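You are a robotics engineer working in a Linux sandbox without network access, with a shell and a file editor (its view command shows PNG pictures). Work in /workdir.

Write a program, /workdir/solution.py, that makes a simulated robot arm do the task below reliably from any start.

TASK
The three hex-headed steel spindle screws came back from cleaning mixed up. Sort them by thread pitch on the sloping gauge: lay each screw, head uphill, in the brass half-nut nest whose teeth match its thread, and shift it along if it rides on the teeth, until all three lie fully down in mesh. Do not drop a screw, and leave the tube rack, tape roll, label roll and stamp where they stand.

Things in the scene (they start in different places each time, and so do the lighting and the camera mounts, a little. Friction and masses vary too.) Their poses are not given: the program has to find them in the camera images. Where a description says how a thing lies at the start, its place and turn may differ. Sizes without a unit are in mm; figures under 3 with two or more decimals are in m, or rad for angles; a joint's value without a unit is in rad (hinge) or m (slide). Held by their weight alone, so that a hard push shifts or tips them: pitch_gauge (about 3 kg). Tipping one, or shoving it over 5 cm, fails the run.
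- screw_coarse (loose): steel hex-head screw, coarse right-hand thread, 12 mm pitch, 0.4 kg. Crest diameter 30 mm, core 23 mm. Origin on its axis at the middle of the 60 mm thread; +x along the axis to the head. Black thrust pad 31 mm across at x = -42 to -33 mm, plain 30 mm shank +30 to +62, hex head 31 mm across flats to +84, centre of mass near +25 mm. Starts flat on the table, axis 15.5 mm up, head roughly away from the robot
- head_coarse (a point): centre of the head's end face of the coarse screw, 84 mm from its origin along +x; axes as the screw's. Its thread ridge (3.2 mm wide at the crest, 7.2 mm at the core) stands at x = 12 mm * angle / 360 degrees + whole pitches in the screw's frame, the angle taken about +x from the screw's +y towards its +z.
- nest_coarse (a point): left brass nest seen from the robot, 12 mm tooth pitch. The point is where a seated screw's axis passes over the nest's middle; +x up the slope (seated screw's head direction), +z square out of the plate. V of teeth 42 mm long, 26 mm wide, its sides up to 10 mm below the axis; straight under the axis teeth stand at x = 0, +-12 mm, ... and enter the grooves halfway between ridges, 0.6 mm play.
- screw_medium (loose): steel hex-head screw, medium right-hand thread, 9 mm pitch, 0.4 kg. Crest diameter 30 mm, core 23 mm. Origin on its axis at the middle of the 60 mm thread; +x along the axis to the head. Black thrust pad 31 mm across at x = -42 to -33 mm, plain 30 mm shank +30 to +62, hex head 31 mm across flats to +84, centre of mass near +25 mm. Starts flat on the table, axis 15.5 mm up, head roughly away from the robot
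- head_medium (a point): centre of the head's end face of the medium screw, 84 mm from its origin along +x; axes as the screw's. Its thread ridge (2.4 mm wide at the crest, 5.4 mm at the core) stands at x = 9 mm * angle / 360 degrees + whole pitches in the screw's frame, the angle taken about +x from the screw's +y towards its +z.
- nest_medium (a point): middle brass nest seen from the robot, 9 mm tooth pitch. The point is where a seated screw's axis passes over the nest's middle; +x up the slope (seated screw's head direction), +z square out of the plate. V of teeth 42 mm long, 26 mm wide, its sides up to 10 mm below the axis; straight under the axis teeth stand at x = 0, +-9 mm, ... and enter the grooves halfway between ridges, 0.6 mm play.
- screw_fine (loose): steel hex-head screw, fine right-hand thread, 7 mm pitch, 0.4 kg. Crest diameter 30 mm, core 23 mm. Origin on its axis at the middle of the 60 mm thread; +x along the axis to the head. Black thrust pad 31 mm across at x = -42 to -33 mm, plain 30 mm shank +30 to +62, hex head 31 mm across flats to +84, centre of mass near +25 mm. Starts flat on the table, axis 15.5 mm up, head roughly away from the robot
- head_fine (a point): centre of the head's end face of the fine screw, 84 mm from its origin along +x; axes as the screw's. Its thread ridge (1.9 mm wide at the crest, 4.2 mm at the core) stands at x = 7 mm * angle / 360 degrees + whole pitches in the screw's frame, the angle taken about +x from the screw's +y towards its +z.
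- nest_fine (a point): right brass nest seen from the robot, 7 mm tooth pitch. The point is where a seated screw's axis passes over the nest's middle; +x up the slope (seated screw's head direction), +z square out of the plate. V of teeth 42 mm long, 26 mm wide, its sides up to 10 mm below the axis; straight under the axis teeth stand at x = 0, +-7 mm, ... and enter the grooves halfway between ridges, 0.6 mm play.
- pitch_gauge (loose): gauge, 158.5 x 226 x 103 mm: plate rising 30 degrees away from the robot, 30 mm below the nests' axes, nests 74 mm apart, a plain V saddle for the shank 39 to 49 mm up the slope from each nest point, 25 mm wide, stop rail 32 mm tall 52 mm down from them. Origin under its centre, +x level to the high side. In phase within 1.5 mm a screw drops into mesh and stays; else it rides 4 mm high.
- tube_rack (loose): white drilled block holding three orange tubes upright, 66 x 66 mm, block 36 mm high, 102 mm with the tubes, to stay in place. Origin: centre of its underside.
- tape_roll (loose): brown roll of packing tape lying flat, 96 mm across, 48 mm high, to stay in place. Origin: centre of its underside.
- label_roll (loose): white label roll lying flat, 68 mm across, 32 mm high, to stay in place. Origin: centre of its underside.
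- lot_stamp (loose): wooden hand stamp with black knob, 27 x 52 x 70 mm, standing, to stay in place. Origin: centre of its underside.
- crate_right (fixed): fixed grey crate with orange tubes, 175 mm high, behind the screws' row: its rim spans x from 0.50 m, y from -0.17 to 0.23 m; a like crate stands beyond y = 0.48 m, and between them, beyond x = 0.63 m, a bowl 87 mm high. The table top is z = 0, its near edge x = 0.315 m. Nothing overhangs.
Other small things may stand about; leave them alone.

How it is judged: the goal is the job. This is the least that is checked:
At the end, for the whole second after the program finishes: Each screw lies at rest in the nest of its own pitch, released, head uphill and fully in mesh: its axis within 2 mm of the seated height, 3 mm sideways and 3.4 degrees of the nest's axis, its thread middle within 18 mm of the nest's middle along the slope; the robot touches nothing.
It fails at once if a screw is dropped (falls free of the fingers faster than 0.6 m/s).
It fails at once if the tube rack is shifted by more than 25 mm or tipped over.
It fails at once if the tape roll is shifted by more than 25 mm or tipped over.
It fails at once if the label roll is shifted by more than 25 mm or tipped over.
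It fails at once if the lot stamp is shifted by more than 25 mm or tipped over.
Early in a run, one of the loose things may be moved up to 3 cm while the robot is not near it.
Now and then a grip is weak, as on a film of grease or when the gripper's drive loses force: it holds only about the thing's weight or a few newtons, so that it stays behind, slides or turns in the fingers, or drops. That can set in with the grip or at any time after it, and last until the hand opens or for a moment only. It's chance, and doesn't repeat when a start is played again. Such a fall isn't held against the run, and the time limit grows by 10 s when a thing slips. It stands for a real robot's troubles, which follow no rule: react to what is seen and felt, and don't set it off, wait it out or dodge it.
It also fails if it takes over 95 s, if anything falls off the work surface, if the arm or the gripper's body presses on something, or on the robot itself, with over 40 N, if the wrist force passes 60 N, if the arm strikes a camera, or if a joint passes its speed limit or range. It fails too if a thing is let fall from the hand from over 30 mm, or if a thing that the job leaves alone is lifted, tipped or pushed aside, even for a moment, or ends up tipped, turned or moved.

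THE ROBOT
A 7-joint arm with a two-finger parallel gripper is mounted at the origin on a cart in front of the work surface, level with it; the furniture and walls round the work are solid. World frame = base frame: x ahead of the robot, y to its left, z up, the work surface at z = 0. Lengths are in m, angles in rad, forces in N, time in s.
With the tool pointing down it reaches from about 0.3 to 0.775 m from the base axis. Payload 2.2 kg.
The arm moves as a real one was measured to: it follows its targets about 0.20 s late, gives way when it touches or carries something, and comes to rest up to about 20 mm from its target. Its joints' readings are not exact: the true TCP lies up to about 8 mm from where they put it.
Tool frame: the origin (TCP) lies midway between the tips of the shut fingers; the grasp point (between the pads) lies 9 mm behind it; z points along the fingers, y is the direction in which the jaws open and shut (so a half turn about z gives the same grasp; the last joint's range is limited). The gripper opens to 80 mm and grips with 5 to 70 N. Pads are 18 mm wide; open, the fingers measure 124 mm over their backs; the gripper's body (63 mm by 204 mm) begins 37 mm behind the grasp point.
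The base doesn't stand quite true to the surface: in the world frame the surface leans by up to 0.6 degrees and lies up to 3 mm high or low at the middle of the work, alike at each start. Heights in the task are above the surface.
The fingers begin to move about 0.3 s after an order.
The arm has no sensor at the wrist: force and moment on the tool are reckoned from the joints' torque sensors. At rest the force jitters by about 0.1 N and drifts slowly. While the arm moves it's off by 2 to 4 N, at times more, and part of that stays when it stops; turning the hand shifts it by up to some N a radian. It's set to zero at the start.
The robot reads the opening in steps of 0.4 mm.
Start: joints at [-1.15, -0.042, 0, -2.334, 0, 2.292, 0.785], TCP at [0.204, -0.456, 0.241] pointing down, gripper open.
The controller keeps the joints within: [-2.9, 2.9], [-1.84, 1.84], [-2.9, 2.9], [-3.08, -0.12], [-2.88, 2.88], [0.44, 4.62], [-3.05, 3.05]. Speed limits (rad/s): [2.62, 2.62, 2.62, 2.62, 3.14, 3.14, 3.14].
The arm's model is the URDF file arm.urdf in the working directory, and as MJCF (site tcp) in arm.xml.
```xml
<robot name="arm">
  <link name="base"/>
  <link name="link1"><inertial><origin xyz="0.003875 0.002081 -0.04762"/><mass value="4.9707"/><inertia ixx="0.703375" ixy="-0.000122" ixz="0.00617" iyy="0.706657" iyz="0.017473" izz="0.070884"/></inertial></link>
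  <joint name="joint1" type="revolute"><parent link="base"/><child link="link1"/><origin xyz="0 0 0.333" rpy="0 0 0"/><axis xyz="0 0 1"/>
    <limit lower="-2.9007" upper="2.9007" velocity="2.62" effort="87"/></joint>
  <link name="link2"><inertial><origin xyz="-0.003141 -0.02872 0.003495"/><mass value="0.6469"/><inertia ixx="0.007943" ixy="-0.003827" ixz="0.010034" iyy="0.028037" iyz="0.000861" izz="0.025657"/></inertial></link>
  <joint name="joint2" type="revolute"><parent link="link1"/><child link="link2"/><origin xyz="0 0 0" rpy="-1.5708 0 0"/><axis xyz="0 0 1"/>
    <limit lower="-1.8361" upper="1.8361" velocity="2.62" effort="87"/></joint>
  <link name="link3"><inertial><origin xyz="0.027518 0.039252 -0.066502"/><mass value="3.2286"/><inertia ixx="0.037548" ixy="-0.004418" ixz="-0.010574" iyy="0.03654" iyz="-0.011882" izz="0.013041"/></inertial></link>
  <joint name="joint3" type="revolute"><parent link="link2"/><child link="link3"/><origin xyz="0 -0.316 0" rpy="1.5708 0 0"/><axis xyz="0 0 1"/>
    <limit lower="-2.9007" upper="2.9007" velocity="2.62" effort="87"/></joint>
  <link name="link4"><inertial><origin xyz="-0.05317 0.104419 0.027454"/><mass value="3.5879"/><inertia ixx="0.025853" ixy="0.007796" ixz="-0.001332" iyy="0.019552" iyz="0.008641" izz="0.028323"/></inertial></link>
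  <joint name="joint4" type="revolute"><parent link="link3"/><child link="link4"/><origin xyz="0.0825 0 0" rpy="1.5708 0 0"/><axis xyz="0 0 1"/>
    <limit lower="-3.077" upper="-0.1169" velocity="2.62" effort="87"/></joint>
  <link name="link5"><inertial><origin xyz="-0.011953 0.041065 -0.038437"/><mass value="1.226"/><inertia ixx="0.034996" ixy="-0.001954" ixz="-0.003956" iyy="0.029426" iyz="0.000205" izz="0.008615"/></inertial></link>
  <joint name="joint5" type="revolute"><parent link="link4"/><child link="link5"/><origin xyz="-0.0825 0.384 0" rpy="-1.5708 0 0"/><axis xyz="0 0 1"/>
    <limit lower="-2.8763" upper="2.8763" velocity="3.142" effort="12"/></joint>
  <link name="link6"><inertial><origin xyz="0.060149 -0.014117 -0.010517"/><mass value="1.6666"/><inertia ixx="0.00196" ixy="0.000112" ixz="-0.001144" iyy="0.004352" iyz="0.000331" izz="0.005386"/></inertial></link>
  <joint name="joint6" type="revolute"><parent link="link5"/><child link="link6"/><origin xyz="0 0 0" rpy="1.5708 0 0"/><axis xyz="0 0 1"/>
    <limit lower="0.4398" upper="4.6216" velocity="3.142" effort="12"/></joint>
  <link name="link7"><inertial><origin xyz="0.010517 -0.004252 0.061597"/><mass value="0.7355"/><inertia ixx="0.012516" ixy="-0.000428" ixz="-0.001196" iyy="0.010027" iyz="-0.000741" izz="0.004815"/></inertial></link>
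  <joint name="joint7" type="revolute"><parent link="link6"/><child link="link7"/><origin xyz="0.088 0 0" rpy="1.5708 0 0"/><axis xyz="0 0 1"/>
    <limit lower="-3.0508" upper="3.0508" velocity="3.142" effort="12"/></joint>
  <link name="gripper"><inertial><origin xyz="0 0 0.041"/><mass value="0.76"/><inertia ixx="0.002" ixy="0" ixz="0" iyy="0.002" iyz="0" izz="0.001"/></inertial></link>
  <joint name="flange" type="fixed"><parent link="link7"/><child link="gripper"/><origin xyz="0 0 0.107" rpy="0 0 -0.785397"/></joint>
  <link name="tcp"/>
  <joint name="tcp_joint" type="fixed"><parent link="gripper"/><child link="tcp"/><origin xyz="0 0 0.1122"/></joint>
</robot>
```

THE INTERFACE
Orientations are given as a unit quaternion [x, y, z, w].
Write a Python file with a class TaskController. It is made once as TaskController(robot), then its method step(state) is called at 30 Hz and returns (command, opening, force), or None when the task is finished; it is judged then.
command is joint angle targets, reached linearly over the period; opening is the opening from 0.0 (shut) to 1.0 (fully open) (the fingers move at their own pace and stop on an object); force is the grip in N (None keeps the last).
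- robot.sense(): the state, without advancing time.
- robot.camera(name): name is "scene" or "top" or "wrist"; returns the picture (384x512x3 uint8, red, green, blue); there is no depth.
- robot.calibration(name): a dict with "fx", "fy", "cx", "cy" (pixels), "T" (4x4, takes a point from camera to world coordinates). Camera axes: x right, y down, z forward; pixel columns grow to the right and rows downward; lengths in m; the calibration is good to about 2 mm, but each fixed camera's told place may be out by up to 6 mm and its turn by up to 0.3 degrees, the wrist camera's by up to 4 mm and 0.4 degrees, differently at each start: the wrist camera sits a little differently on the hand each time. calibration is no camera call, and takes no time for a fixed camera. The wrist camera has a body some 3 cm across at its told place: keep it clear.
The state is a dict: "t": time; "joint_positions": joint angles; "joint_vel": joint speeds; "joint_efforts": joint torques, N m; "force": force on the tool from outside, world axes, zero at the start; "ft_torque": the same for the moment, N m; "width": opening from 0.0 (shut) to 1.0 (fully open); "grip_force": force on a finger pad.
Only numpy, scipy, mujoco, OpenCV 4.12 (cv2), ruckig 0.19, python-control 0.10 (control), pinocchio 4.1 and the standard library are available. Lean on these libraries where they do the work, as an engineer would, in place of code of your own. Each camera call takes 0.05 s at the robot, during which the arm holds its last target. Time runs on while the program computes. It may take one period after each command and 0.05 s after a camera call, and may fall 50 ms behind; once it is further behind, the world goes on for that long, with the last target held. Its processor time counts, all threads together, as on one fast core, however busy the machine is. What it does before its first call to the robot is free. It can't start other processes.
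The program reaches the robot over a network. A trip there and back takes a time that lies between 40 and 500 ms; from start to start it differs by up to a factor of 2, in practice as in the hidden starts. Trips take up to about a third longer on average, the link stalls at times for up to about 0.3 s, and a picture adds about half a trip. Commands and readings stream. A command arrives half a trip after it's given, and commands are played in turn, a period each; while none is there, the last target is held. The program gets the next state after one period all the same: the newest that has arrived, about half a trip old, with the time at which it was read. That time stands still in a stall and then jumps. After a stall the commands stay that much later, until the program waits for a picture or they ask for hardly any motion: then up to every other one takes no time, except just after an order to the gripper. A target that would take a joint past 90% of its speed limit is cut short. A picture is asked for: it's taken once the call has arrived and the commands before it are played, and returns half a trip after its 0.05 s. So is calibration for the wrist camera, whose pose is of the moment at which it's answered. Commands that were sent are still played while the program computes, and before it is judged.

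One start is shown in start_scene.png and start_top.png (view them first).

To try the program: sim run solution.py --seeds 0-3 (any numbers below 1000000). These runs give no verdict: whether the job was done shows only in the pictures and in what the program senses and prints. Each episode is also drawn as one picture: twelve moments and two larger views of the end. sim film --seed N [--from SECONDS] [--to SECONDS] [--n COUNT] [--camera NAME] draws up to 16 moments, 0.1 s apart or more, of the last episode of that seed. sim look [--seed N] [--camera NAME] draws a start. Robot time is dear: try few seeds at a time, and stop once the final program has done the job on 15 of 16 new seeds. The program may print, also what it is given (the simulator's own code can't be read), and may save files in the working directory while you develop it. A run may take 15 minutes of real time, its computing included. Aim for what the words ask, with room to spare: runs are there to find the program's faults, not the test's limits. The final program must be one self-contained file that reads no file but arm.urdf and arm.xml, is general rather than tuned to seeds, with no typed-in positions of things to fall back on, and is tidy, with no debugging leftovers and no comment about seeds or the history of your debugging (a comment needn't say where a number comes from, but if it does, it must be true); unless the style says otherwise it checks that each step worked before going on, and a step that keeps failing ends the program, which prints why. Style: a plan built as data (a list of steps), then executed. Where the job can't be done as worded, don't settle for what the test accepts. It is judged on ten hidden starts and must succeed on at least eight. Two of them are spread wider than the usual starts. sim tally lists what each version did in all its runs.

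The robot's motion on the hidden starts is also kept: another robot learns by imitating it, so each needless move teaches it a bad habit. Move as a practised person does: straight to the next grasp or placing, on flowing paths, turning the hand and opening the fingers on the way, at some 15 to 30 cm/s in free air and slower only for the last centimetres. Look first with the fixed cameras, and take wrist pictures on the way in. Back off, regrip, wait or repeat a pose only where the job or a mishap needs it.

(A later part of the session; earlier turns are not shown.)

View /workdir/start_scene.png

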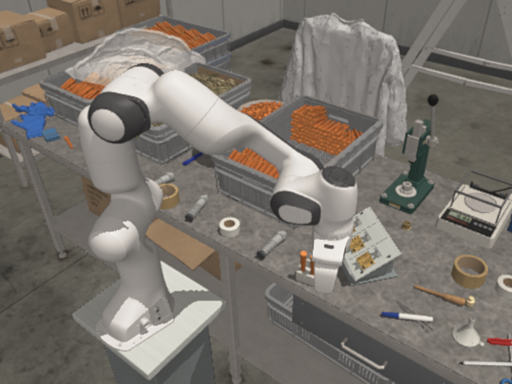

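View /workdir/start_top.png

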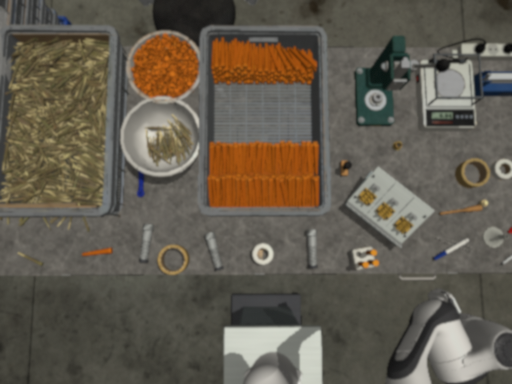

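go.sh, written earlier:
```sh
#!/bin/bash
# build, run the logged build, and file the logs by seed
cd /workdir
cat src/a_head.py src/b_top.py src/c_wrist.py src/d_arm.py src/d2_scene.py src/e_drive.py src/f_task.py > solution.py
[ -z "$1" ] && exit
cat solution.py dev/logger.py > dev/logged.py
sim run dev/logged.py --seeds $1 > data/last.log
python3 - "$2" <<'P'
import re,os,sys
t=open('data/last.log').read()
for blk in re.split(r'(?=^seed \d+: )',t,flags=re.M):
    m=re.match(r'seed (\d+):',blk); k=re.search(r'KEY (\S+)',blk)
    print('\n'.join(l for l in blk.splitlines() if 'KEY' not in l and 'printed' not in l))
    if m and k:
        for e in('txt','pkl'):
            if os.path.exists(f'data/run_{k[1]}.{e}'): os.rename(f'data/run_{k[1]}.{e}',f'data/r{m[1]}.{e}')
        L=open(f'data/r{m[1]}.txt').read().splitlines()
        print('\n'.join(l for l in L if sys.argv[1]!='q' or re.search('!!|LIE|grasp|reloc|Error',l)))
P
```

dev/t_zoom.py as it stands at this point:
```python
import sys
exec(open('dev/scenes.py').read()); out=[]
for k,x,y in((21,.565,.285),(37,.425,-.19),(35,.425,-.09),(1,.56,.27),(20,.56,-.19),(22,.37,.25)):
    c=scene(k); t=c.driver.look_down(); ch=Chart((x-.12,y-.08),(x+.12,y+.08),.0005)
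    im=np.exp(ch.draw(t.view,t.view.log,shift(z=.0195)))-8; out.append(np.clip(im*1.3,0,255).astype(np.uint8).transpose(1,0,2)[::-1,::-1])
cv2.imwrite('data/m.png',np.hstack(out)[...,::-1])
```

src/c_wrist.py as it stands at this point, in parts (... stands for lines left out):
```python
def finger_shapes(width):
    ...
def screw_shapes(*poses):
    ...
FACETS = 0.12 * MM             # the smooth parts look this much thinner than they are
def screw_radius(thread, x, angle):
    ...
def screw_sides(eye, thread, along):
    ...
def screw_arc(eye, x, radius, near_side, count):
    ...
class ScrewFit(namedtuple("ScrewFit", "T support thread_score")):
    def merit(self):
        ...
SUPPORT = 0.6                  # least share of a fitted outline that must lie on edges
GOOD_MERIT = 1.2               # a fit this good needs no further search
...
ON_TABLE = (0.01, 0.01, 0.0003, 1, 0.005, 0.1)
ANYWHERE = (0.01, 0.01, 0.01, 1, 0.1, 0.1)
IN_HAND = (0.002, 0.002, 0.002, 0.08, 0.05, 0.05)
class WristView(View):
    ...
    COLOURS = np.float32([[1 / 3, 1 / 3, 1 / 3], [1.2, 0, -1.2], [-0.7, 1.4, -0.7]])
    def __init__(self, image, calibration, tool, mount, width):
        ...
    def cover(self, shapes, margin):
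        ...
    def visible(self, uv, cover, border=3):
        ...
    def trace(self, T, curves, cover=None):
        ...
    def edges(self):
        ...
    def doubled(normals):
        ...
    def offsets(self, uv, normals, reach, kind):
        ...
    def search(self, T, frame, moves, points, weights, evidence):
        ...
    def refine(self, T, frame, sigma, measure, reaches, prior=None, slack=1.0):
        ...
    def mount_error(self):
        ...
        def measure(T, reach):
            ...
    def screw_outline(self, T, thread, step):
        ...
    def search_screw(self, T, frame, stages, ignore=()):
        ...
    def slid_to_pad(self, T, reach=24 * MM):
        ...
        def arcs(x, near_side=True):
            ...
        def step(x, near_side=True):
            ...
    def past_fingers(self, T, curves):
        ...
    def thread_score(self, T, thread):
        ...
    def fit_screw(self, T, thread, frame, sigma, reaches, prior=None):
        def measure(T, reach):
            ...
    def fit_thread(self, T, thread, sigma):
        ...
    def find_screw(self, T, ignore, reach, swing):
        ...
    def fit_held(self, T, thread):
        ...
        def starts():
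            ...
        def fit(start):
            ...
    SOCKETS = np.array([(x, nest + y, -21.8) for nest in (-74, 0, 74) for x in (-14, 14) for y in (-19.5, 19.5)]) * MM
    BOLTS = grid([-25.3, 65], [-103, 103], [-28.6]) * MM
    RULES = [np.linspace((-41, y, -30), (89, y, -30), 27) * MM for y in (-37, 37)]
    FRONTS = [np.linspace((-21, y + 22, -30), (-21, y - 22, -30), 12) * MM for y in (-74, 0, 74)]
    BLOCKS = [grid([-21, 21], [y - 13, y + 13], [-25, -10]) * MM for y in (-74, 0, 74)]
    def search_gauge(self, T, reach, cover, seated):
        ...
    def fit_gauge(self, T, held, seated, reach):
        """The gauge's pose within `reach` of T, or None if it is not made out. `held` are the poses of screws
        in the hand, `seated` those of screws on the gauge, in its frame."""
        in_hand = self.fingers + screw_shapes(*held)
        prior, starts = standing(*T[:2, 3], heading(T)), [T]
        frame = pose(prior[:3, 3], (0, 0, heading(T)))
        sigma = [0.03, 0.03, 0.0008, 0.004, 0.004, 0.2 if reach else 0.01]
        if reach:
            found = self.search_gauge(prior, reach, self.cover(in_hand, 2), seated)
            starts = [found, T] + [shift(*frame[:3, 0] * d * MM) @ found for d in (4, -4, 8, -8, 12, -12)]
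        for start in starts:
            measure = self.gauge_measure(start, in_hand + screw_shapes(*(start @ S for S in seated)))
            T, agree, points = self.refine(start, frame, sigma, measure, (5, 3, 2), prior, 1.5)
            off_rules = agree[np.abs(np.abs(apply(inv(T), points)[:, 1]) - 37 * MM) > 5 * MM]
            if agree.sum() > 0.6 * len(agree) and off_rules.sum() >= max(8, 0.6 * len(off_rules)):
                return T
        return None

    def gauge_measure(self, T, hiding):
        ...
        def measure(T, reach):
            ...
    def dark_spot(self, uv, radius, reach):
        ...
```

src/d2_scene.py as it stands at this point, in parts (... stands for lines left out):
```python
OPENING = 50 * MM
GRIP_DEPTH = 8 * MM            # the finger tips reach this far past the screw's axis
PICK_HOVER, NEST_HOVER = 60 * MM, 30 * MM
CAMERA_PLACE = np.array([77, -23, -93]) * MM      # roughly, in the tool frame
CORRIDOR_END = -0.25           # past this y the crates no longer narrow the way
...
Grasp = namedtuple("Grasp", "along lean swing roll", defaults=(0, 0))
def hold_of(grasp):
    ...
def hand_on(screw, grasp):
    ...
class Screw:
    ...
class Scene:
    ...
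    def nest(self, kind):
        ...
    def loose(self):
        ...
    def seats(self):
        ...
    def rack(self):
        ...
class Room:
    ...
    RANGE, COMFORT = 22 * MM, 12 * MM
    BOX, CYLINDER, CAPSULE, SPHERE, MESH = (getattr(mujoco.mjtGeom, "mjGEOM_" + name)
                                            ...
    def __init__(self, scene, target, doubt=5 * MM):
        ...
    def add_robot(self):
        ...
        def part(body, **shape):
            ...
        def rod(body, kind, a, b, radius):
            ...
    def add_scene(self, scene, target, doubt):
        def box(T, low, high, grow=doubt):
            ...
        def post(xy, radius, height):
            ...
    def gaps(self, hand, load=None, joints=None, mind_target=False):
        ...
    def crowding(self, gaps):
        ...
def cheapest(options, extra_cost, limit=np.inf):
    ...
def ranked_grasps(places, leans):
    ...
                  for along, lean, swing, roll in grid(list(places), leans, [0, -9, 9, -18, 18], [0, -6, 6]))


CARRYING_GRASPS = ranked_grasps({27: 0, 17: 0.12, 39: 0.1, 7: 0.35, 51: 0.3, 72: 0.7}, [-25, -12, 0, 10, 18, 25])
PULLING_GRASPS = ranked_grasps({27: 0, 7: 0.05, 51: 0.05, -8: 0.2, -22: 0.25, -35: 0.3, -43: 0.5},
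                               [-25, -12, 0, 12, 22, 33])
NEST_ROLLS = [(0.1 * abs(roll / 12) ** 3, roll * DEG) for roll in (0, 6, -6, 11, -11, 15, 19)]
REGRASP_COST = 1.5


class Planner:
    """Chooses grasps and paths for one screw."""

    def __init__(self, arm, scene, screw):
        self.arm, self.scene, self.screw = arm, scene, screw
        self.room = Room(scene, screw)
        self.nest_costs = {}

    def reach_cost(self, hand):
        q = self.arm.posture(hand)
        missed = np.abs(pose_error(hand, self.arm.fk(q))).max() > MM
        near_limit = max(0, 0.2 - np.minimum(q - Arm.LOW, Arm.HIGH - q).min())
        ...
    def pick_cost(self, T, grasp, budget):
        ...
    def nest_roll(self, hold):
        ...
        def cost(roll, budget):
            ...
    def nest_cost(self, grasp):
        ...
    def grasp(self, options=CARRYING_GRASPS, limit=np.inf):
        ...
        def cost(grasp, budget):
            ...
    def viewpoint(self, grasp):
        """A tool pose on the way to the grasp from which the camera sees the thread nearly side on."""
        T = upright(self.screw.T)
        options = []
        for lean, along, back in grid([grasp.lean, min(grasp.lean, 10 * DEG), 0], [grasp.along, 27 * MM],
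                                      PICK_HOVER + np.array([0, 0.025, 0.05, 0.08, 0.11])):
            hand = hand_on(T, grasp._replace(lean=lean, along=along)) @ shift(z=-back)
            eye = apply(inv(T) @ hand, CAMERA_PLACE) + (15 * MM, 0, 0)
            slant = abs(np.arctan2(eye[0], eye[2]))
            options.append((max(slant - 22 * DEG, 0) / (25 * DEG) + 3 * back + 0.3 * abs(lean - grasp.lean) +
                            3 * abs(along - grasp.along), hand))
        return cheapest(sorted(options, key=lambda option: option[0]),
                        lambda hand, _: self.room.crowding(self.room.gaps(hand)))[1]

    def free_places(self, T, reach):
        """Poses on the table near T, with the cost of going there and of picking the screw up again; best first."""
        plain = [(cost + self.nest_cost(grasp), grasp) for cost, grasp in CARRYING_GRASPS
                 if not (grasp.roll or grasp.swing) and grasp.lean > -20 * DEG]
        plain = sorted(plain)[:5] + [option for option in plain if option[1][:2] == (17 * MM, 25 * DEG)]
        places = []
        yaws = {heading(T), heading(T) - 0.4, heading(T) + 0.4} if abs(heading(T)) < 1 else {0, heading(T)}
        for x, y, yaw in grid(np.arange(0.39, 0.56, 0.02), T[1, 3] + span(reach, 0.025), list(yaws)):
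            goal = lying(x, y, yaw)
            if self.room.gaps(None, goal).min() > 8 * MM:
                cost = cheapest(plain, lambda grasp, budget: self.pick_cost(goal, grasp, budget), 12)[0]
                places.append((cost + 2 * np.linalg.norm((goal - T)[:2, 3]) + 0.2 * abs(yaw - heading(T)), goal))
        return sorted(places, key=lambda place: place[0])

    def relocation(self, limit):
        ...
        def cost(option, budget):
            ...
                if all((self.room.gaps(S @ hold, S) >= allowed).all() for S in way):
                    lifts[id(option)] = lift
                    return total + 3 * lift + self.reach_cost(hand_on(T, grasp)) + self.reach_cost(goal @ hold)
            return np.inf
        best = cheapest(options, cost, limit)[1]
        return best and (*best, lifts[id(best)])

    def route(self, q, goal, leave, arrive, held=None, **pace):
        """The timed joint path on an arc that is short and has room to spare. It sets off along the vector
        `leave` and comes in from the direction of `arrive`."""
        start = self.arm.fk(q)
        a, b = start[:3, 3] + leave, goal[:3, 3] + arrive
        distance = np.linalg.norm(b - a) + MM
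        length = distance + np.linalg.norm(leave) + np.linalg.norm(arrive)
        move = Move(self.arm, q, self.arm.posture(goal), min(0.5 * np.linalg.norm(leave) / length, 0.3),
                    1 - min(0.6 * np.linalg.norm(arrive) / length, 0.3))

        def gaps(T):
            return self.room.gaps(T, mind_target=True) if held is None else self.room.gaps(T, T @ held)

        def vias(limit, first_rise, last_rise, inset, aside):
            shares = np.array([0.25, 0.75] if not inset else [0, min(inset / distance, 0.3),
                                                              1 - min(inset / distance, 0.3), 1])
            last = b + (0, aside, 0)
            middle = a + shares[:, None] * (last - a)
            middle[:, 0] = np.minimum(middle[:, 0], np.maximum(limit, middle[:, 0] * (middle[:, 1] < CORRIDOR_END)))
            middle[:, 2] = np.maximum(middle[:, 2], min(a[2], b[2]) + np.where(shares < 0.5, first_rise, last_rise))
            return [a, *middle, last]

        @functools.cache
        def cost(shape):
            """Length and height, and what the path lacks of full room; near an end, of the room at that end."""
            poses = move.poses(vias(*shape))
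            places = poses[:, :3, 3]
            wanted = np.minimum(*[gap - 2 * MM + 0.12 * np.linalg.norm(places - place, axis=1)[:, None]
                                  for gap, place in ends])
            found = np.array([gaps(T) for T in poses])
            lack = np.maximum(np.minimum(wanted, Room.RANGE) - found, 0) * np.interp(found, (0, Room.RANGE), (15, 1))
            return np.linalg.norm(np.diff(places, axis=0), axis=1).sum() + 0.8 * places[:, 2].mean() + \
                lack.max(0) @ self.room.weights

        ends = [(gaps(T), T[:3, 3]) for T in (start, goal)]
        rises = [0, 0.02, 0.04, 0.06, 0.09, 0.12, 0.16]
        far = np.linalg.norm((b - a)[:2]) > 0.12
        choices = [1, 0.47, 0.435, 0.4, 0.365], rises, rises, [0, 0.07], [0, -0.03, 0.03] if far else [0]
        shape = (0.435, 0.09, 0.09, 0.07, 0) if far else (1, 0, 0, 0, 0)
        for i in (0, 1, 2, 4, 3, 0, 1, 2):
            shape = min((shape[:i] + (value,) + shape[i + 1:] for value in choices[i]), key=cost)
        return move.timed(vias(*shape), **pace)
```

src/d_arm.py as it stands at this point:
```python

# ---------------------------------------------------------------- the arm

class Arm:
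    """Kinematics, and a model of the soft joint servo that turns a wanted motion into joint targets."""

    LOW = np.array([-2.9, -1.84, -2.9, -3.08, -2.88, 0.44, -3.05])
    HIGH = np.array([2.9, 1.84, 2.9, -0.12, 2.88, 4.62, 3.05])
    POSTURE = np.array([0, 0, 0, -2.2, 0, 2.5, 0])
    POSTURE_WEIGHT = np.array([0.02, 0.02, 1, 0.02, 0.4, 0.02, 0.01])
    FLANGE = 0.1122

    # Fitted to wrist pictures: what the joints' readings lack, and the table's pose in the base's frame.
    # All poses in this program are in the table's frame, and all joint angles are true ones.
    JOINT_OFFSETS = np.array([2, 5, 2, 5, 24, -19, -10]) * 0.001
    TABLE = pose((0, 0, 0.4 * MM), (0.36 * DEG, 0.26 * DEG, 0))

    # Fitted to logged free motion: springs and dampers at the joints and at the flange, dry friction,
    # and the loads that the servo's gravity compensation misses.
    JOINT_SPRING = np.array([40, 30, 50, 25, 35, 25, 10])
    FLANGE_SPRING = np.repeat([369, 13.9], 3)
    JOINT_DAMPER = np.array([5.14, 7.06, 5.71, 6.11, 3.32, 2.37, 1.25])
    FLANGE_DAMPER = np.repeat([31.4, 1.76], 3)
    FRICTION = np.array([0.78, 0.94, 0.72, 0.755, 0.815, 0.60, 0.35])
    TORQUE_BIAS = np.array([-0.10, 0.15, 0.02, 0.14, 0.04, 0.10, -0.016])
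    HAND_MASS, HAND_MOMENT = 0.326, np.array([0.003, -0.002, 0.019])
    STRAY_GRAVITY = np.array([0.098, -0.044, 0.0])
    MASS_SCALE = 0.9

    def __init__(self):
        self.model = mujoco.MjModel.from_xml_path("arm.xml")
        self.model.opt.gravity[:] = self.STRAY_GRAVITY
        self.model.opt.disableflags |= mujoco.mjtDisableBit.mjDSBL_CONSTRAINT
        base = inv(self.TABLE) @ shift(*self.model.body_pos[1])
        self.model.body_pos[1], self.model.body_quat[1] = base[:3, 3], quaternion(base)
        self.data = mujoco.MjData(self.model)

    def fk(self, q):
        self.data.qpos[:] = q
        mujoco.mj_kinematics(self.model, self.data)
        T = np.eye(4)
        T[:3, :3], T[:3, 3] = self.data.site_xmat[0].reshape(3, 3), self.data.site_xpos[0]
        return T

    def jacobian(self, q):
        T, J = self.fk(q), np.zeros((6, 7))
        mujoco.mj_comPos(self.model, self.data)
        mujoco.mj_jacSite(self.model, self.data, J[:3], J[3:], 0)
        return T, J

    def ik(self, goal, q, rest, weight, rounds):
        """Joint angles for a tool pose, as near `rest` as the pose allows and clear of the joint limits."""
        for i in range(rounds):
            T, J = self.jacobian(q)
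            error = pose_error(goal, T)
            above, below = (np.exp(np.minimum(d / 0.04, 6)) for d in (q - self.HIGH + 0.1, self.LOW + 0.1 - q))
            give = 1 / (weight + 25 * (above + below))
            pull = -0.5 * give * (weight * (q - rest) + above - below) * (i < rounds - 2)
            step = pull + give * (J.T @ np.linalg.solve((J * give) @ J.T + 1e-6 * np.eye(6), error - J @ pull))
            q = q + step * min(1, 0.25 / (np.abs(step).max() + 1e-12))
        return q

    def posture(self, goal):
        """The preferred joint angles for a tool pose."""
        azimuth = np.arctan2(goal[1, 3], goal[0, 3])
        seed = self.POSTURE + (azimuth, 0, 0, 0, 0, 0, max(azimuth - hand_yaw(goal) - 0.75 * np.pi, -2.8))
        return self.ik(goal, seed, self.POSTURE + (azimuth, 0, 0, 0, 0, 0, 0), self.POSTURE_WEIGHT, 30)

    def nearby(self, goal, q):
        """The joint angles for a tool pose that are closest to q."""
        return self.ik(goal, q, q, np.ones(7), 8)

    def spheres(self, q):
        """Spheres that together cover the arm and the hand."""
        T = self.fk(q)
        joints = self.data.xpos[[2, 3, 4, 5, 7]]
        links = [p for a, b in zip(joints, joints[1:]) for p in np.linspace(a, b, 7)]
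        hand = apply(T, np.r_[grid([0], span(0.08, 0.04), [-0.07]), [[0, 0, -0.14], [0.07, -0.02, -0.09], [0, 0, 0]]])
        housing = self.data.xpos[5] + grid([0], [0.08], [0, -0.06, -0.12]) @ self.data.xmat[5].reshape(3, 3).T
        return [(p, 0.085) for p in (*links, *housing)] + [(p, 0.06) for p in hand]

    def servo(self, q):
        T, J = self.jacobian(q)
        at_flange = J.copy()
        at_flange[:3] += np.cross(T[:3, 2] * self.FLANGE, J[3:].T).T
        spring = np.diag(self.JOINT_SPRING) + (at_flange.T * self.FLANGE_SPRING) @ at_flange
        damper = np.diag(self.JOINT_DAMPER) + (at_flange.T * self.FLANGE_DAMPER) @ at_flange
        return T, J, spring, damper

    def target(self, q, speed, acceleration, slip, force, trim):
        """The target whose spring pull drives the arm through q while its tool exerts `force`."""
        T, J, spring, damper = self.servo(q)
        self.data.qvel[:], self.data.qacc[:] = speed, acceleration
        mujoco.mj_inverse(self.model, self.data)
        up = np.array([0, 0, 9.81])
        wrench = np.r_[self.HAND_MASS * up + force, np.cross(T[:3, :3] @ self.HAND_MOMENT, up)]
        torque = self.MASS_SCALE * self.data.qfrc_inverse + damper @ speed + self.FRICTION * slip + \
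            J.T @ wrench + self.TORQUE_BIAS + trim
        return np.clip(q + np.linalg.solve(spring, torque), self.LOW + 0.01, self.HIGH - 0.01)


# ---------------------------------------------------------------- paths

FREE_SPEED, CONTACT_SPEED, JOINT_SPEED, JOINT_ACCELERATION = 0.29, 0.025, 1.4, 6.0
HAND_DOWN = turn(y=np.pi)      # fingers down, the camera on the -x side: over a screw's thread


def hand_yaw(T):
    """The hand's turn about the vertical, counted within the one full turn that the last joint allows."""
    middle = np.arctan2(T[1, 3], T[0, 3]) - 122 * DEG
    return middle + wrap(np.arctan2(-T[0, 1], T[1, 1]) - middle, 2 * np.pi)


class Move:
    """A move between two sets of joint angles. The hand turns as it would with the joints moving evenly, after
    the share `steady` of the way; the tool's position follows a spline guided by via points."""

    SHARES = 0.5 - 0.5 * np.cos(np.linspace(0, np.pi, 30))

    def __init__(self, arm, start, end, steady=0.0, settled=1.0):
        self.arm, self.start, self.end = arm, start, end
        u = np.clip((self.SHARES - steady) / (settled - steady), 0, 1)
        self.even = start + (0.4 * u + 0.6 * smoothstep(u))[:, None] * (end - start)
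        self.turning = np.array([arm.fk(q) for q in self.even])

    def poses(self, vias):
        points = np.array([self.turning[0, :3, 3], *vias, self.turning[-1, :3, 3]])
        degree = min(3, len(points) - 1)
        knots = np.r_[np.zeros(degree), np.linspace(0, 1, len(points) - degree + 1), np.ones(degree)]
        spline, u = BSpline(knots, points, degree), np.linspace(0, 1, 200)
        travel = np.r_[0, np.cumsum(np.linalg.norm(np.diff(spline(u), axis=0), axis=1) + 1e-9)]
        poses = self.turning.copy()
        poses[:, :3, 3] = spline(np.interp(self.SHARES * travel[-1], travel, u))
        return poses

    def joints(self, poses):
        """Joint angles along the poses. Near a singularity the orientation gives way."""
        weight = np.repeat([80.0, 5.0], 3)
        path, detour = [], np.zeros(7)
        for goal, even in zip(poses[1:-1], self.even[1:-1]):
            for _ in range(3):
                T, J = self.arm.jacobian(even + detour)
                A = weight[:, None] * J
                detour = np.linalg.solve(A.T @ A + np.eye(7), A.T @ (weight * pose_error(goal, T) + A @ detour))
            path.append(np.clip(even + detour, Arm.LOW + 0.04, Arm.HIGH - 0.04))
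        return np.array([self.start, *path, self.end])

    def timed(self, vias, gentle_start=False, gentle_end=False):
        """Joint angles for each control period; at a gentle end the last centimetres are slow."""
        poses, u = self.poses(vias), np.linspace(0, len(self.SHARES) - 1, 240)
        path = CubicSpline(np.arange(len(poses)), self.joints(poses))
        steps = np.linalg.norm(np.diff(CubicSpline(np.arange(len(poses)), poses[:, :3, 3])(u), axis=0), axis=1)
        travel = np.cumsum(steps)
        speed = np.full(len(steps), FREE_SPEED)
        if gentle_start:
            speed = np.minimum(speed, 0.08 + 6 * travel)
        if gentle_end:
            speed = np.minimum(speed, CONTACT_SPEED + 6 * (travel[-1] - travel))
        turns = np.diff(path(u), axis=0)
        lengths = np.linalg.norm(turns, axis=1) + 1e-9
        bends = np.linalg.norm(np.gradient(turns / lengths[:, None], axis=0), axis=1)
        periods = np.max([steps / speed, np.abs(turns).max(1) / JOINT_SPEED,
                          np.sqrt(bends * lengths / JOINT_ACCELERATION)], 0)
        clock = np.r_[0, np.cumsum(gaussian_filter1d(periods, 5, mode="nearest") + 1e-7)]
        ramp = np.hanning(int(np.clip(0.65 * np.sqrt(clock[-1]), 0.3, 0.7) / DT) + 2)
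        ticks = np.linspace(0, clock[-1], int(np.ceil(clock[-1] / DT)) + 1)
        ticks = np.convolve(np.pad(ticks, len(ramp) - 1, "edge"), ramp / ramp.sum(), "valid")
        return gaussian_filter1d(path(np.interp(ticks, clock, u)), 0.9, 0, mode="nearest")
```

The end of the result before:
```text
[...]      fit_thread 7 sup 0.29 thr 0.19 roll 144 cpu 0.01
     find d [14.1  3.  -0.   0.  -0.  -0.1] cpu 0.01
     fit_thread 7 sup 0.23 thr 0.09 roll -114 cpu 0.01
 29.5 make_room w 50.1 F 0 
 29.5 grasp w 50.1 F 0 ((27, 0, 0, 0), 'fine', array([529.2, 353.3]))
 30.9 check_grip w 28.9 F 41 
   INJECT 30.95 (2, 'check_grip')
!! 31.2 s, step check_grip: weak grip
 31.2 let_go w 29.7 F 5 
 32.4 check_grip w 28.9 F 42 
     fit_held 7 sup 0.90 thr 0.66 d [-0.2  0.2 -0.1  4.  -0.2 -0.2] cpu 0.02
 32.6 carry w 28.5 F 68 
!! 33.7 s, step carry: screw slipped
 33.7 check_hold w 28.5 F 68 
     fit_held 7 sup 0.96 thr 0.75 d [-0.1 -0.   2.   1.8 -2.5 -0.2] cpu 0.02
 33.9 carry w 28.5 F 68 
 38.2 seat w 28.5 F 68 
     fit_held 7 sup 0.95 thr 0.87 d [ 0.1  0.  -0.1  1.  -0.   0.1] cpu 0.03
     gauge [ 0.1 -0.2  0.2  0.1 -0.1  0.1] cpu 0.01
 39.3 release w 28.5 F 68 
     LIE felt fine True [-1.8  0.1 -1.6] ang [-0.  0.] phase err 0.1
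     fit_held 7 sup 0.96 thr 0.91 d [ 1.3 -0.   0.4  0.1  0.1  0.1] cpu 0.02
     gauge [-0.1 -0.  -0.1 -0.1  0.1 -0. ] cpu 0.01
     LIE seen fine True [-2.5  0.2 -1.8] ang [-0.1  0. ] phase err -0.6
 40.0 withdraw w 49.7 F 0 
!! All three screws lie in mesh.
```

```bash
cd /workdir && sed -i 's/max(8, 0.6 \* len(off_rules))/max(8, 0.5 * len(off_rules))/' src/c_wrist.py && dev/go.sh && cat > dev/t_plan.py <<'E'
import sys,time,traceback,copy
exec(open('dev/scenes.py').read()); from multiprocessing import Pool
WIDE=float(sys.argv[1]); pt=time.process_time
NAMES='rim wall Lrim Lwall bowl tape label rack tubes clutter plate rail nests scr scr target'.split()
def one(k):
    c=scene(k%48); sc=c.scene; arm=c.arm; rng=np.random.default_rng(k); kinds=list(rng.permutation(list(THREADS))); out=[]; d=c.driver; worst=(9,''); T=0; cpu=0
    if WIDE:
        for tr in range(200):
            s2=copy.deepcopy(sc); g=s2.gauge; s2.gauge=standing(*g[:2,3]+rng.uniform(-1,1,2)*.012*WIDE,heading(g)+rng.uniform(-.08,.08)*WIDE)
            for s in s2.screws: s.T=lying(*s.T[:2,3]+rng.uniform(-1,1,2)*.018*WIDE,heading(s.T)+rng.uniform(-.2,.2)*WIDE)
            for n in s2.rolls: s2.rolls[n]=s2.rolls[n]+rng.uniform(-1,1,2)*.015*WIDE
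            s2.tubes=s2.tubes+rng.uniform(-1,1,2)*.015*WIDE
            if all(Room(s2,s,0).gaps(None,s.T).min()>.004 and screw_ends(s.T)[:,0].min()>.32 for s in s2.screws): break
        c.scene=sc=s2
    def check(tag,tr,held,allow=()):
        nonlocal worst,T
        R=Room(sc,c.screw,0); ps=[arm.fk(q) for q in tr]; gp=np.array([R.gaps(P,None if held is None else P@held,j,held is None) for P,j in zip(ps,tr)]); gp[:,:5]+=.003
        for a in allow: gp[:,a]=1
        T+=len(tr)/30+.7; v=np.abs(np.diff(tr,axis=0)).max()*30; lim=np.minimum(tr-Arm.LOW,Arm.HIGH-tr).min(); miss=0
        i=gp.min(0).argmin()
        if gp.min()<.002 or v>1.9 or lim<.035: out.append('   !%s %s %.0f@%.2f v%.1f lim%.2f'%(tag,NAMES[i],gp.min()*1000,gp.min(1).argmin()/len(tr),v,lim))
        d.q=tr[-1]
    try:
      for n in range(3):
        t0=pt(); s=c.screw=c.next_screw()
        for it in range(4):
            c.replan(); P=c.planner; g=P.grasp(limit=2.5)[1] or P.grasp(PULLING_GRASPS)[1]; V=P.viewpoint(g); dist=np.linalg.norm((V-d.tool())[:2,3])
            tr=P.route(d.q,V,c.leave,-V[:3,2]*.025*smoothstep(dist/.2)); cpu=max(cpu,pt()-t0); check('approach',tr,None,(12,) if n else ()); c.leave=np.zeros(3)
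            t0=pt(); s.kind=kinds[n]; c.replan(); P=c.planner; cost,g=P.grasp(); r=cost>REGRASP_COST+.7 and P.relocation(cost-REGRASP_COST); cpu=max(cpu,pt()-t0)
            if r: g=r[0]
            H=hand_on(s.T,g); check('close',P.route(d.q,H,np.zeros(3),-H[:3,2]*.035,gentle_end=True),None)
            if np.abs(pose_error(H,arm.fk(d.q))).max()>.001: out.append('   !reach')
            if not r: break
            out.append('   reloc %s (%d,%d,%d) cost %.1f %s -> %s %d'%(s.kind,*s.T[:2,3]*1000,heading(s.T)/DEG,cost,G(g),r[1][:2,3]*1000,heading(r[1])/DEG))
            H2=hand_on(r[1],g); check('pull',Move(arm,d.q,arm.posture(H2)).timed([X[:3,3]+1.33*r[2]*UP for X in(H,H2)],True,True),inv(H2)@r[1]); s.T=r[1]; c.leave=-H2[:3,2]*.035; t0=pt()
        if cost>2.2: out.append('   costly %s (%d,%d,%d) %.1f %s nest %s %d'%(s.kind,*s.T[:2,3]*1000,heading(s.T)/DEG,cost,G(g),sc.nest('coarse')[:2,3]*1000,heading(sc.gauge)/DEG))
        c.held=inv(H)@s.T; check('carry',P.route(d.q,c.lookout(),-H[:3,2]*.05,.02*UP,c.held,gentle_start=True),c.held)
        M=c.meshing_pose(); h=(d.tool()-M)[:3,3]@sc.gauge[:3,2]
        check('lower',Move(arm,d.q,arm.nearby(M,d.q)).timed([M[:3,3]+sc.gauge[:3,2]*h*u for u in(.75,.4)],gentle_end=True),c.held,(12,))
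        s.T=M@c.held; c.accept(); c.leave=.045*unit(UP+sc.gauge[:3,2])
    except Exception: out.append(traceback.format_exc())
    return '%d T%.0f cpu %.2f\n'%(k,T,cpu)+''.join(o+'\n' for o in out) if out else ''
with Pool(8) as p: print(''.join(p.map(one,range(int(sys.argv[2]),int(sys.argv[3])))))
E
nproc; time OMP_NUM_THREADS=1 python3 dev/t_plan.py 0 0 96
```

```text
4
0 T39 cpu 0.49
   reloc medium (457,-182,-40) cost 2.5 (-35, 12, 0, 0) -> [ 410. -157.] -17
1 T39 cpu 0.52
   reloc fine (539,270,2) cost 18.8 (-43, 12, 0, -6) -> [530. 345.] 2
2 T37 cpu 0.48
   reloc medium (426,-168,-25) cost 2.8 (-35, 12, 0, 0) -> [ 390. -118.] -25
3 T40 cpu 0.47
   reloc coarse (404,-154,-37) cost 3.0 (-35, 0, 0, 0) -> [ 390. -129.] -60
5 T40 cpu 0.58
   reloc coarse (503,279,2) cost 6.4 (-8, 12, 0, -6) -> [510. 354.] 2
7 T35 cpu 0.23
   !lower rim 1@0.38 v0.2 lim0.58
   !approach rim 1@0.10 v1.8 lim0.28
8 T33 cpu 0.60
   costly coarse (382,-137,-27) 3.6 (39, 0, -18, 6) nest [ 522. -251.] -17
   !lower scr -3@0.96 v0.2 lim0.30
10 T36 cpu 0.20
   !close rim -13@0.54 v1.4 lim0.61
   !carry rim -3@0.21 v1.1 lim0.43
12 T41 cpu 0.55
   reloc coarse (487,268,3) cost 6.0 (-8, 12, 0, 0) -> [490. 343.] 3
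14 T34 cpu 0.09
   !carry rim 12@0.87 v1.4 lim0.03
19 T34 cpu 0.31
   !lower rim 2@0.42 v0.2 lim0.73
20 T42 cpu 0.56
   !close wall -0@0.98 v1.1 lim0.57
   reloc fine (531,266,28) cost 22.3 (-35, 22, -18, -6) -> [450. 442.] 6
   !pull wall -0@0.09 v1.4 lim0.74
21 T38 cpu 0.52
   reloc fine (554,287,-11) cost 27.0 (-43, 12, 0, 0) -> [510. 337.] 10
   !pull bowl -11@0.00 v1.4 lim0.86
25 T33 cpu 0.11
   !carry tape -4@0.16 v1.3 lim0.19
29 T39 cpu 0.56
   reloc medium (524,282,-6) cost 15.6 (-22, 12, 0, 0) -> [530. 358.] -6
34 T40 cpu 0.61
   reloc coarse (474,245,12) cost 4.3 (-8, 12, 0, 6) -> [470. 345.] 12
   !carry tape 4@0.15 v1.6 lim0.02
   !lower scr 2@0.96 v0.2 lim0.26
36 T35 cpu 0.16
   !carry bowl -5@0.00 v1.0 lim0.19
39 T33 cpu 0.30
   !carry bowl 1@0.02 v1.4 lim0.33
41 T34 cpu 0.33
   !lower rim 2@0.36 v0.2 lim0.18
   !approach rim 2@0.15 v1.4 lim0.04
43 T36 cpu 0.23
   !lower scr 2@0.96 v0.3 lim0.86
45 T34 cpu 0.12
   !lower scr -1@0.96 v0.3 lim0.90
47 T35 cpu 0.30
   !carry bowl -7@0.00 v1.0 lim0.15
48 T39 cpu 0.55
   reloc medium (457,-182,-40) cost 2.5 (-35, 12, 0, 0) -> [ 410. -157.] -17
49 T40 cpu 0.62
   !carry tape 12@0.00 v1.7 lim0.02
   reloc coarse (539,270,2) cost 18.4 (-43, 12, 0, -6) -> [530. 345.] 2
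50 T38 cpu 0.50
   reloc medium (426,-168,-25) cost 2.8 (-35, 12, 0, 0) -> [ 390. -118.] -25
51 T41 cpu 0.53
   reloc coarse (404,-154,-37) cost 3.0 (-35, 0, 0, 0) -> [ 390. -129.] -60
52 T33 cpu 0.21
   !lower scr 2@0.96 v0.3 lim0.86
53 T34 cpu 0.22
   !carry tape -1@0.15 v1.0 lim0.26
55 T35 cpu 0.26
   !lower rim 1@0.38 v0.2 lim0.58
   !approach rim 1@0.10 v1.8 lim0.28
56 T33 cpu 0.53
   !approach scr -0@0.11 v1.4 lim0.27
60 T40 cpu 0.61
   reloc medium (487,268,3) cost 4.6 (-8, 12, 0, 0) -> [490. 343.] 3
67 T33 cpu 0.53
   costly coarse (382,-159,-35) 2.7 (17, 0, -18, 0) nest [ 561. -247.] -38
   !lower scr -3@0.96 v0.3 lim0.81
68 T41 cpu 0.58
   !close wall -0@0.98 v1.1 lim0.57
   reloc fine (531,266,28) cost 22.3 (-35, 22, -18, -6) -> [450. 442.] 6
   !pull wall -0@0.09 v1.4 lim0.74
69 T38 cpu 0.58
   reloc fine (554,287,-11) cost 27.0 (-43, 12, 0, 0) -> [510. 337.] 10
   !pull bowl -11@0.00 v1.4 lim0.86
73 T33 cpu 0.10
   !carry tape -4@0.16 v1.3 lim0.19
77 T39 cpu 0.57
   reloc medium (524,282,-6) cost 15.6 (-22, 12, 0, 0) -> [530. 358.] -6
82 T40 cpu 0.63
   reloc coarse (474,245,12) cost 4.3 (-8, 12, 0, 6) -> [470. 345.] 12
   !carry tape 4@0.15 v1.6 lim0.02
   !lower scr 2@0.96 v0.2 lim0.26
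84 T35 cpu 0.17
   !carry bowl -5@0.00 v1.0 lim0.19
85 T34 cpu 0.20
   !carry rim 5@0.93 v1.5 lim0.03
87 T38 cpu 0.49
   reloc fine (543,296,-12) cost 8.3 (-35, 12, 0, 0) -> [510. 347.] 9
   !pull bowl 1@0.09 v1.3 lim0.91
   !close scr 1@0.97 v0.6 lim0.33
   !carry scr 1@0.03 v1.0 lim0.31
88 T34 cpu 0.18
   !lower scr 2@0.96 v0.2 lim0.76
89 T34 cpu 0.31
   !lower rim 2@0.36 v0.2 lim0.18
   !approach rim 2@0.15 v1.4 lim0.04
95 T40 cpu 0.63
   reloc coarse (551,297,-10) cost 18.0 (-43, 12, 0, 0) -> [510. 347.] 12
   !pull bowl -7@0.00 v1.3 lim0.88


real	0m33.985s
user	2m6.959s
sys	0m1.627s
```

```bash
cd /workdir && python3 - <<'E'
exec(open('dev/ed.py').read())
e=Ed('d2_scene.py')
e.between("    def route(self","",'''    def route(self, q, goal, leave, arrive, held=None, **pace):
        """The timed joint path on an arc that is short and has room to spare. It sets off along the vector
        `leave` and comes in from the direction of `arrive`."""
        start = self.arm.fk(q)
        across = goal[:3, 3] + arrive - start[:3, 3] - leave
        length = sum(map(np.linalg.norm, (leave, across, arrive))) + MM
        move = Move(self.arm, q, self.arm.posture(goal), min(0.5 * np.linalg.norm(leave) / length, 0.3),
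                    1 - min(0.6 * np.linalg.norm(arrive) / length, 0.3))

        def gaps(T):
            return self.room.gaps(T, mind_target=True) if held is None else self.room.gaps(T, T @ held)

        def vias(arc):
            a, b = start[:3, 3] + arc.out * leave, goal[:3, 3] + arc.back * arrive + (0, arc.aside, 0)
            inset = min(arc.inset / (np.linalg.norm(b - a) + MM), 0.3)
            shares = np.array([0, inset, 1 - inset, 1] if inset else [0.25, 0.75])
            middle = a + shares[:, None] * (b - a)
            middle[:, 0] = np.where(middle[:, 1] < CORRIDOR_END, middle[:, 0], np.minimum(middle[:, 0], arc.limit))
            middle[:, 2] = np.maximum(middle[:, 2], min(a[2], b[2]) + np.where(shares < 0.5, arc.rise, arc.fall))
            return [a, *middle, b]

        @functools.cache
        def cost(arc):
            """Length and height, and what the path lacks of full room; near an end, of the room at that end."""
            poses = move.poses(vias(arc))
            places = poses[:, :3, 3]
            wanted = np.minimum(*[gap - 2 * MM + 0.12 * np.linalg.norm(places - place, axis=1)[:, None]
                                  for gap, place in ends])
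            found = np.array([gaps(T) for T in poses])
            lack = np.maximum(np.minimum(wanted, Room.RANGE) - found, 0) * np.interp(found, (0, Room.RANGE), (15, 1))
            return np.linalg.norm(np.diff(places, axis=0), axis=1).sum() + 0.8 * places[:, 2].mean() + \\
                lack.max(0) @ self.room.weights

        ends = [(gaps(T), T[:3, 3]) for T in (start, goal)]
        far = np.linalg.norm(across[:2]) > 0.12
        arc = Arc(limit=0.435, rise=0.09, fall=0.09, inset=0.07) if far else Arc()
        for name in ("limit", "rise", "fall", "out", "back", *["aside"] * far, "inset", "limit", "rise", "fall"):
            arc = min((arc._replace(**{name: value}) for value in ARC_CHOICES[name]), key=cost)
        return move.timed(vias(arc), **pace)
''')
e.rep('''REGRASP_COST = 1.5
''','''REGRASP_COST = 1.5

# The shape of a path: the greatest x along the crates; the height of its first and last part; how near the ends
# it reaches these; a sideways offset before the goal; and how long its way out and its way in are.
Arc = namedtuple("Arc", "limit rise fall inset aside out back", defaults=(1, 0, 0, 0, 0, 1, 1))
HEIGHTS = [0, 0.02, 0.04, 0.06, 0.09, 0.12, 0.16]
ARC_CHOICES = {"limit": [1, 0.47, 0.435, 0.4, 0.37], "rise": HEIGHTS, "fall": HEIGHTS, "inset": [0, 0.07],
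               "aside": [0, -0.03, 0.03], "out": [1, 1.8, 2.8], "back": [1, 1.8, 2.8]}
''')
e.between("        return cheapest(sorted(options, key=lambda option: option[0]),","    def free_places",'''        final = hand_on(T, grasp) @ shift(z=-25 * MM)

        def crowding(hand, _):
            way = twist(inv(hand) @ final)
            gaps = [self.room.gaps(hand @ pose(u * way[:3], u * way[3:])) for u in (0, 0.25, 0.5, 0.75)]
            return self.room.crowding(np.min(gaps, 0))
        return cheapest(sorted(options, key=lambda option: option[0]), crowding)[1]

''')
e.rep('''"limit", "rise", "fall", "out", "back", *["aside"] * far,''','''"limit", "rise", "fall", "out", "back", "aside" if far else "back",''')
e.save()
e=Ed('d_arm.py'); e.rep("Arm.LOW + 0.04, Arm.HIGH - 0.04","Arm.LOW + 0.06, Arm.HIGH - 0.06").save()
E
dev/go.sh; sed -i 's/Pool(8)/Pool(4)/' dev/t_plan.py; OMP_NUM_THREADS=1 python3 dev/t_plan.py 0 0 48 | grep -v '!lower\|bowl' ; echo WIDE; OMP_NUM_THREADS=1 python3 dev/t_plan.py 1.5 0 96| grep -v 'bowl' | grep -B2 '!\|costly\|Error'
```

```text
0 T39 cpu 0.53
   reloc medium (457,-182,-40) cost 2.5 (-35, 12, 0, 0) -> [ 410. -157.] -17
1 T39 cpu 0.54
   reloc fine (539,270,2) cost 18.8 (-43, 12, 0, -6) -> [530. 345.] 2
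2 T38 cpu 0.50
   reloc medium (426,-168,-25) cost 2.8 (-35, 12, 0, 0) -> [ 390. -118.] -25
3 T40 cpu 0.53
   reloc coarse (404,-154,-37) cost 3.0 (-35, 0, 0, 0) -> [ 390. -129.] -60
5 T40 cpu 0.62
   reloc coarse (503,279,2) cost 6.4 (-8, 12, 0, -6) -> [510. 354.] 2
7 T35 cpu 0.26
   !approach rim 1@0.10 v1.8 lim0.28
8 T33 cpu 0.65
   costly coarse (382,-137,-27) 3.6 (39, 0, -18, 6) nest [ 522. -251.] -17
12 T41 cpu 0.64
   reloc coarse (487,268,3) cost 6.0 (-8, 12, 0, 0) -> [490. 343.] 3
19 T33 cpu 0.33
20 T41 cpu 0.59
   !close wall -0@0.98 v1.2 lim0.57
   reloc fine (531,266,28) cost 22.3 (-35, 22, -18, -6) -> [450. 442.] 6
   !pull wall -0@0.09 v1.4 lim0.74
21 T38 cpu 0.58
   reloc fine (554,287,-11) cost 27.0 (-43, 12, 0, 0) -> [510. 337.] 10
25 T34 cpu 0.12
   !carry tape 1@0.13 v1.4 lim0.25
29 T39 cpu 0.59
   reloc medium (524,282,-6) cost 15.6 (-22, 12, 0, 0) -> [530. 358.] -6
34 T40 cpu 0.62
   reloc coarse (474,245,12) cost 4.3 (-8, 12, 0, 6) -> [470. 345.] 12
36 T35 cpu 0.18
39 T32 cpu 0.31
41 T34 cpu 0.34
   !approach rim 2@0.16 v1.5 lim0.06
43 T36 cpu 0.24
45 T34 cpu 0.12
47 T35 cpu 0.31

WIDE
1 T40 cpu 0.50
   reloc fine (527,254,6) cost 9.2 (-35, 22, 0, 0) -> [390. 180.] 29
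   !carry scr 15@0.90 v1.7 lim0.03
--
8 T39 cpu 0.60
   reloc coarse (402,-143,-30) cost 5.0 (7, 0, 0, 0) -> [ 390. -119.] -7
   !lower rim 1@0.44 v0.3 lim0.22
12 T35 cpu 0.64
   costly coarse (464,284,-6) 2.2 (51, 10, -18, -6) nest [ 559. -242.] -36
   !lower scr -1@0.96 v0.3 lim0.84
--
   reloc medium (390,-86,16) cost 2.3 (-35, 0, 0, 0) -> [ 390. -111.] -6
18 T34 cpu 0.45
   !approach scr 1@0.12 v1.4 lim0.32
--
   reloc fine (530,269,-16) cost 25.1 (-35, 12, 0, 0) -> [510. 345.] 6
25 T34 cpu 0.12
   !carry tape 1@0.13 v0.8 lim0.36
26 T35 cpu 0.28
   !lower scr 1@0.96 v0.3 lim0.51
28 T40 cpu 0.37
   !close rim -2@0.14 v1.4 lim0.10
--
   reloc medium (510,270,-11) cost 5.9 (-22, 12, 0, 0) -> [490. 345.] 11
31 T33 cpu 0.21
   !lower tubes -1@0.96 v0.3 lim0.60
32 T34 cpu 0.11
   !lower scr 2@0.96 v0.2 lim0.70
--
   reloc coarse (496,254,21) cost 8.0 (-35, 12, -9, 0) -> [490. 330.] 21
37 T33 cpu 0.24
   !lower scr 2@0.96 v0.2 lim0.22
   !approach scr 2@0.00 v1.4 lim0.20
38 T32 cpu 0.18
   !carry rail -6@0.27 v1.0 lim0.37
39 T32 cpu 0.34
   !carry rail 0@0.28 v0.9 lim0.34
--
   reloc coarse (432,-148,-42) cost 3.4 (-22, 12, 0, 0) -> [390. -99.] -19
45 T36 cpu 0.38
   !lower scr 2@0.96 v0.3 lim0.17
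--
   reloc coarse (513,284,5) cost 2.4 (-35, 12, 0, 0) -> [510. 359.] 5
51 T35 cpu 0.38
   costly coarse (419,-169,-27) 2.2 (27, 0, 18, -6) nest [ 518. -307.] -27
56 T35 cpu 0.54
   !carry rail -3@0.19 v1.4 lim0.28
60 T41 cpu 0.63
   !lower tubes 1@0.38 v0.3 lim0.69
   reloc medium (512,275,13) cost 20.3 (-22, 12, -9, -6) -> [510. 350.] 13
   !carry tubes -6@0.93 v0.9 lim0.28
   !lower tubes -10@0.38 v0.3 lim0.70
61 T34 cpu 0.20
   !lower rim -1@0.96 v0.3 lim0.71
64 T34 cpu 0.34
   costly fine (438,149,63) 2.4 (17, 18, -18, -6) nest [ 554. -302.] -32
67 T33 cpu 0.36
   !lower rim 0@0.46 v0.3 lim0.81
--
   reloc fine (516,268,14) cost 6.7 (-35, 12, -9, 0) -> [510. 344.] 14
74 T34 cpu 0.32
   !carry rim 0@0.34 v0.9 lim0.64
79 T35 cpu 0.48
   !close target -1@0.75 v1.4 lim0.28
   costly medium (479,-198,-29) 2.8 (39, -25, -18, 6) nest [ 576. -315.] -26
   !carry rail -13@0.32 v0.7 lim0.73
81 T33 cpu 0.44
   !lower rim -1@0.40 v0.2 lim0.62
   !approach rim -0@0.13 v1.6 lim0.36
82 T34 cpu 0.53
   costly coarse (475,237,25) 2.6 (7, 10, -18, -6) nest [ 514. -269.] -14
   !lower scr -1@0.96 v0.3 lim0.72
86 T34 cpu 0.17
   !lower scr -1@0.96 v0.3 lim0.85
--
   reloc coarse (520,269,-5) cost 2.6 (-35, 12, 0, 0) -> [530. 345.] -5
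89 T33 cpu 0.46
   !approach scr 1@0.17 v1.3 lim0.08
   !carry rim 1@0.33 v1.2 lim0.26
--
   reloc coarse (444,-149,-52) cost 2.5 (-35, 12, 0, 6) -> [390. -99.] -29
91 T36 cpu 0.25
   !carry tape 6@0.01 v1.8 lim0.02
```

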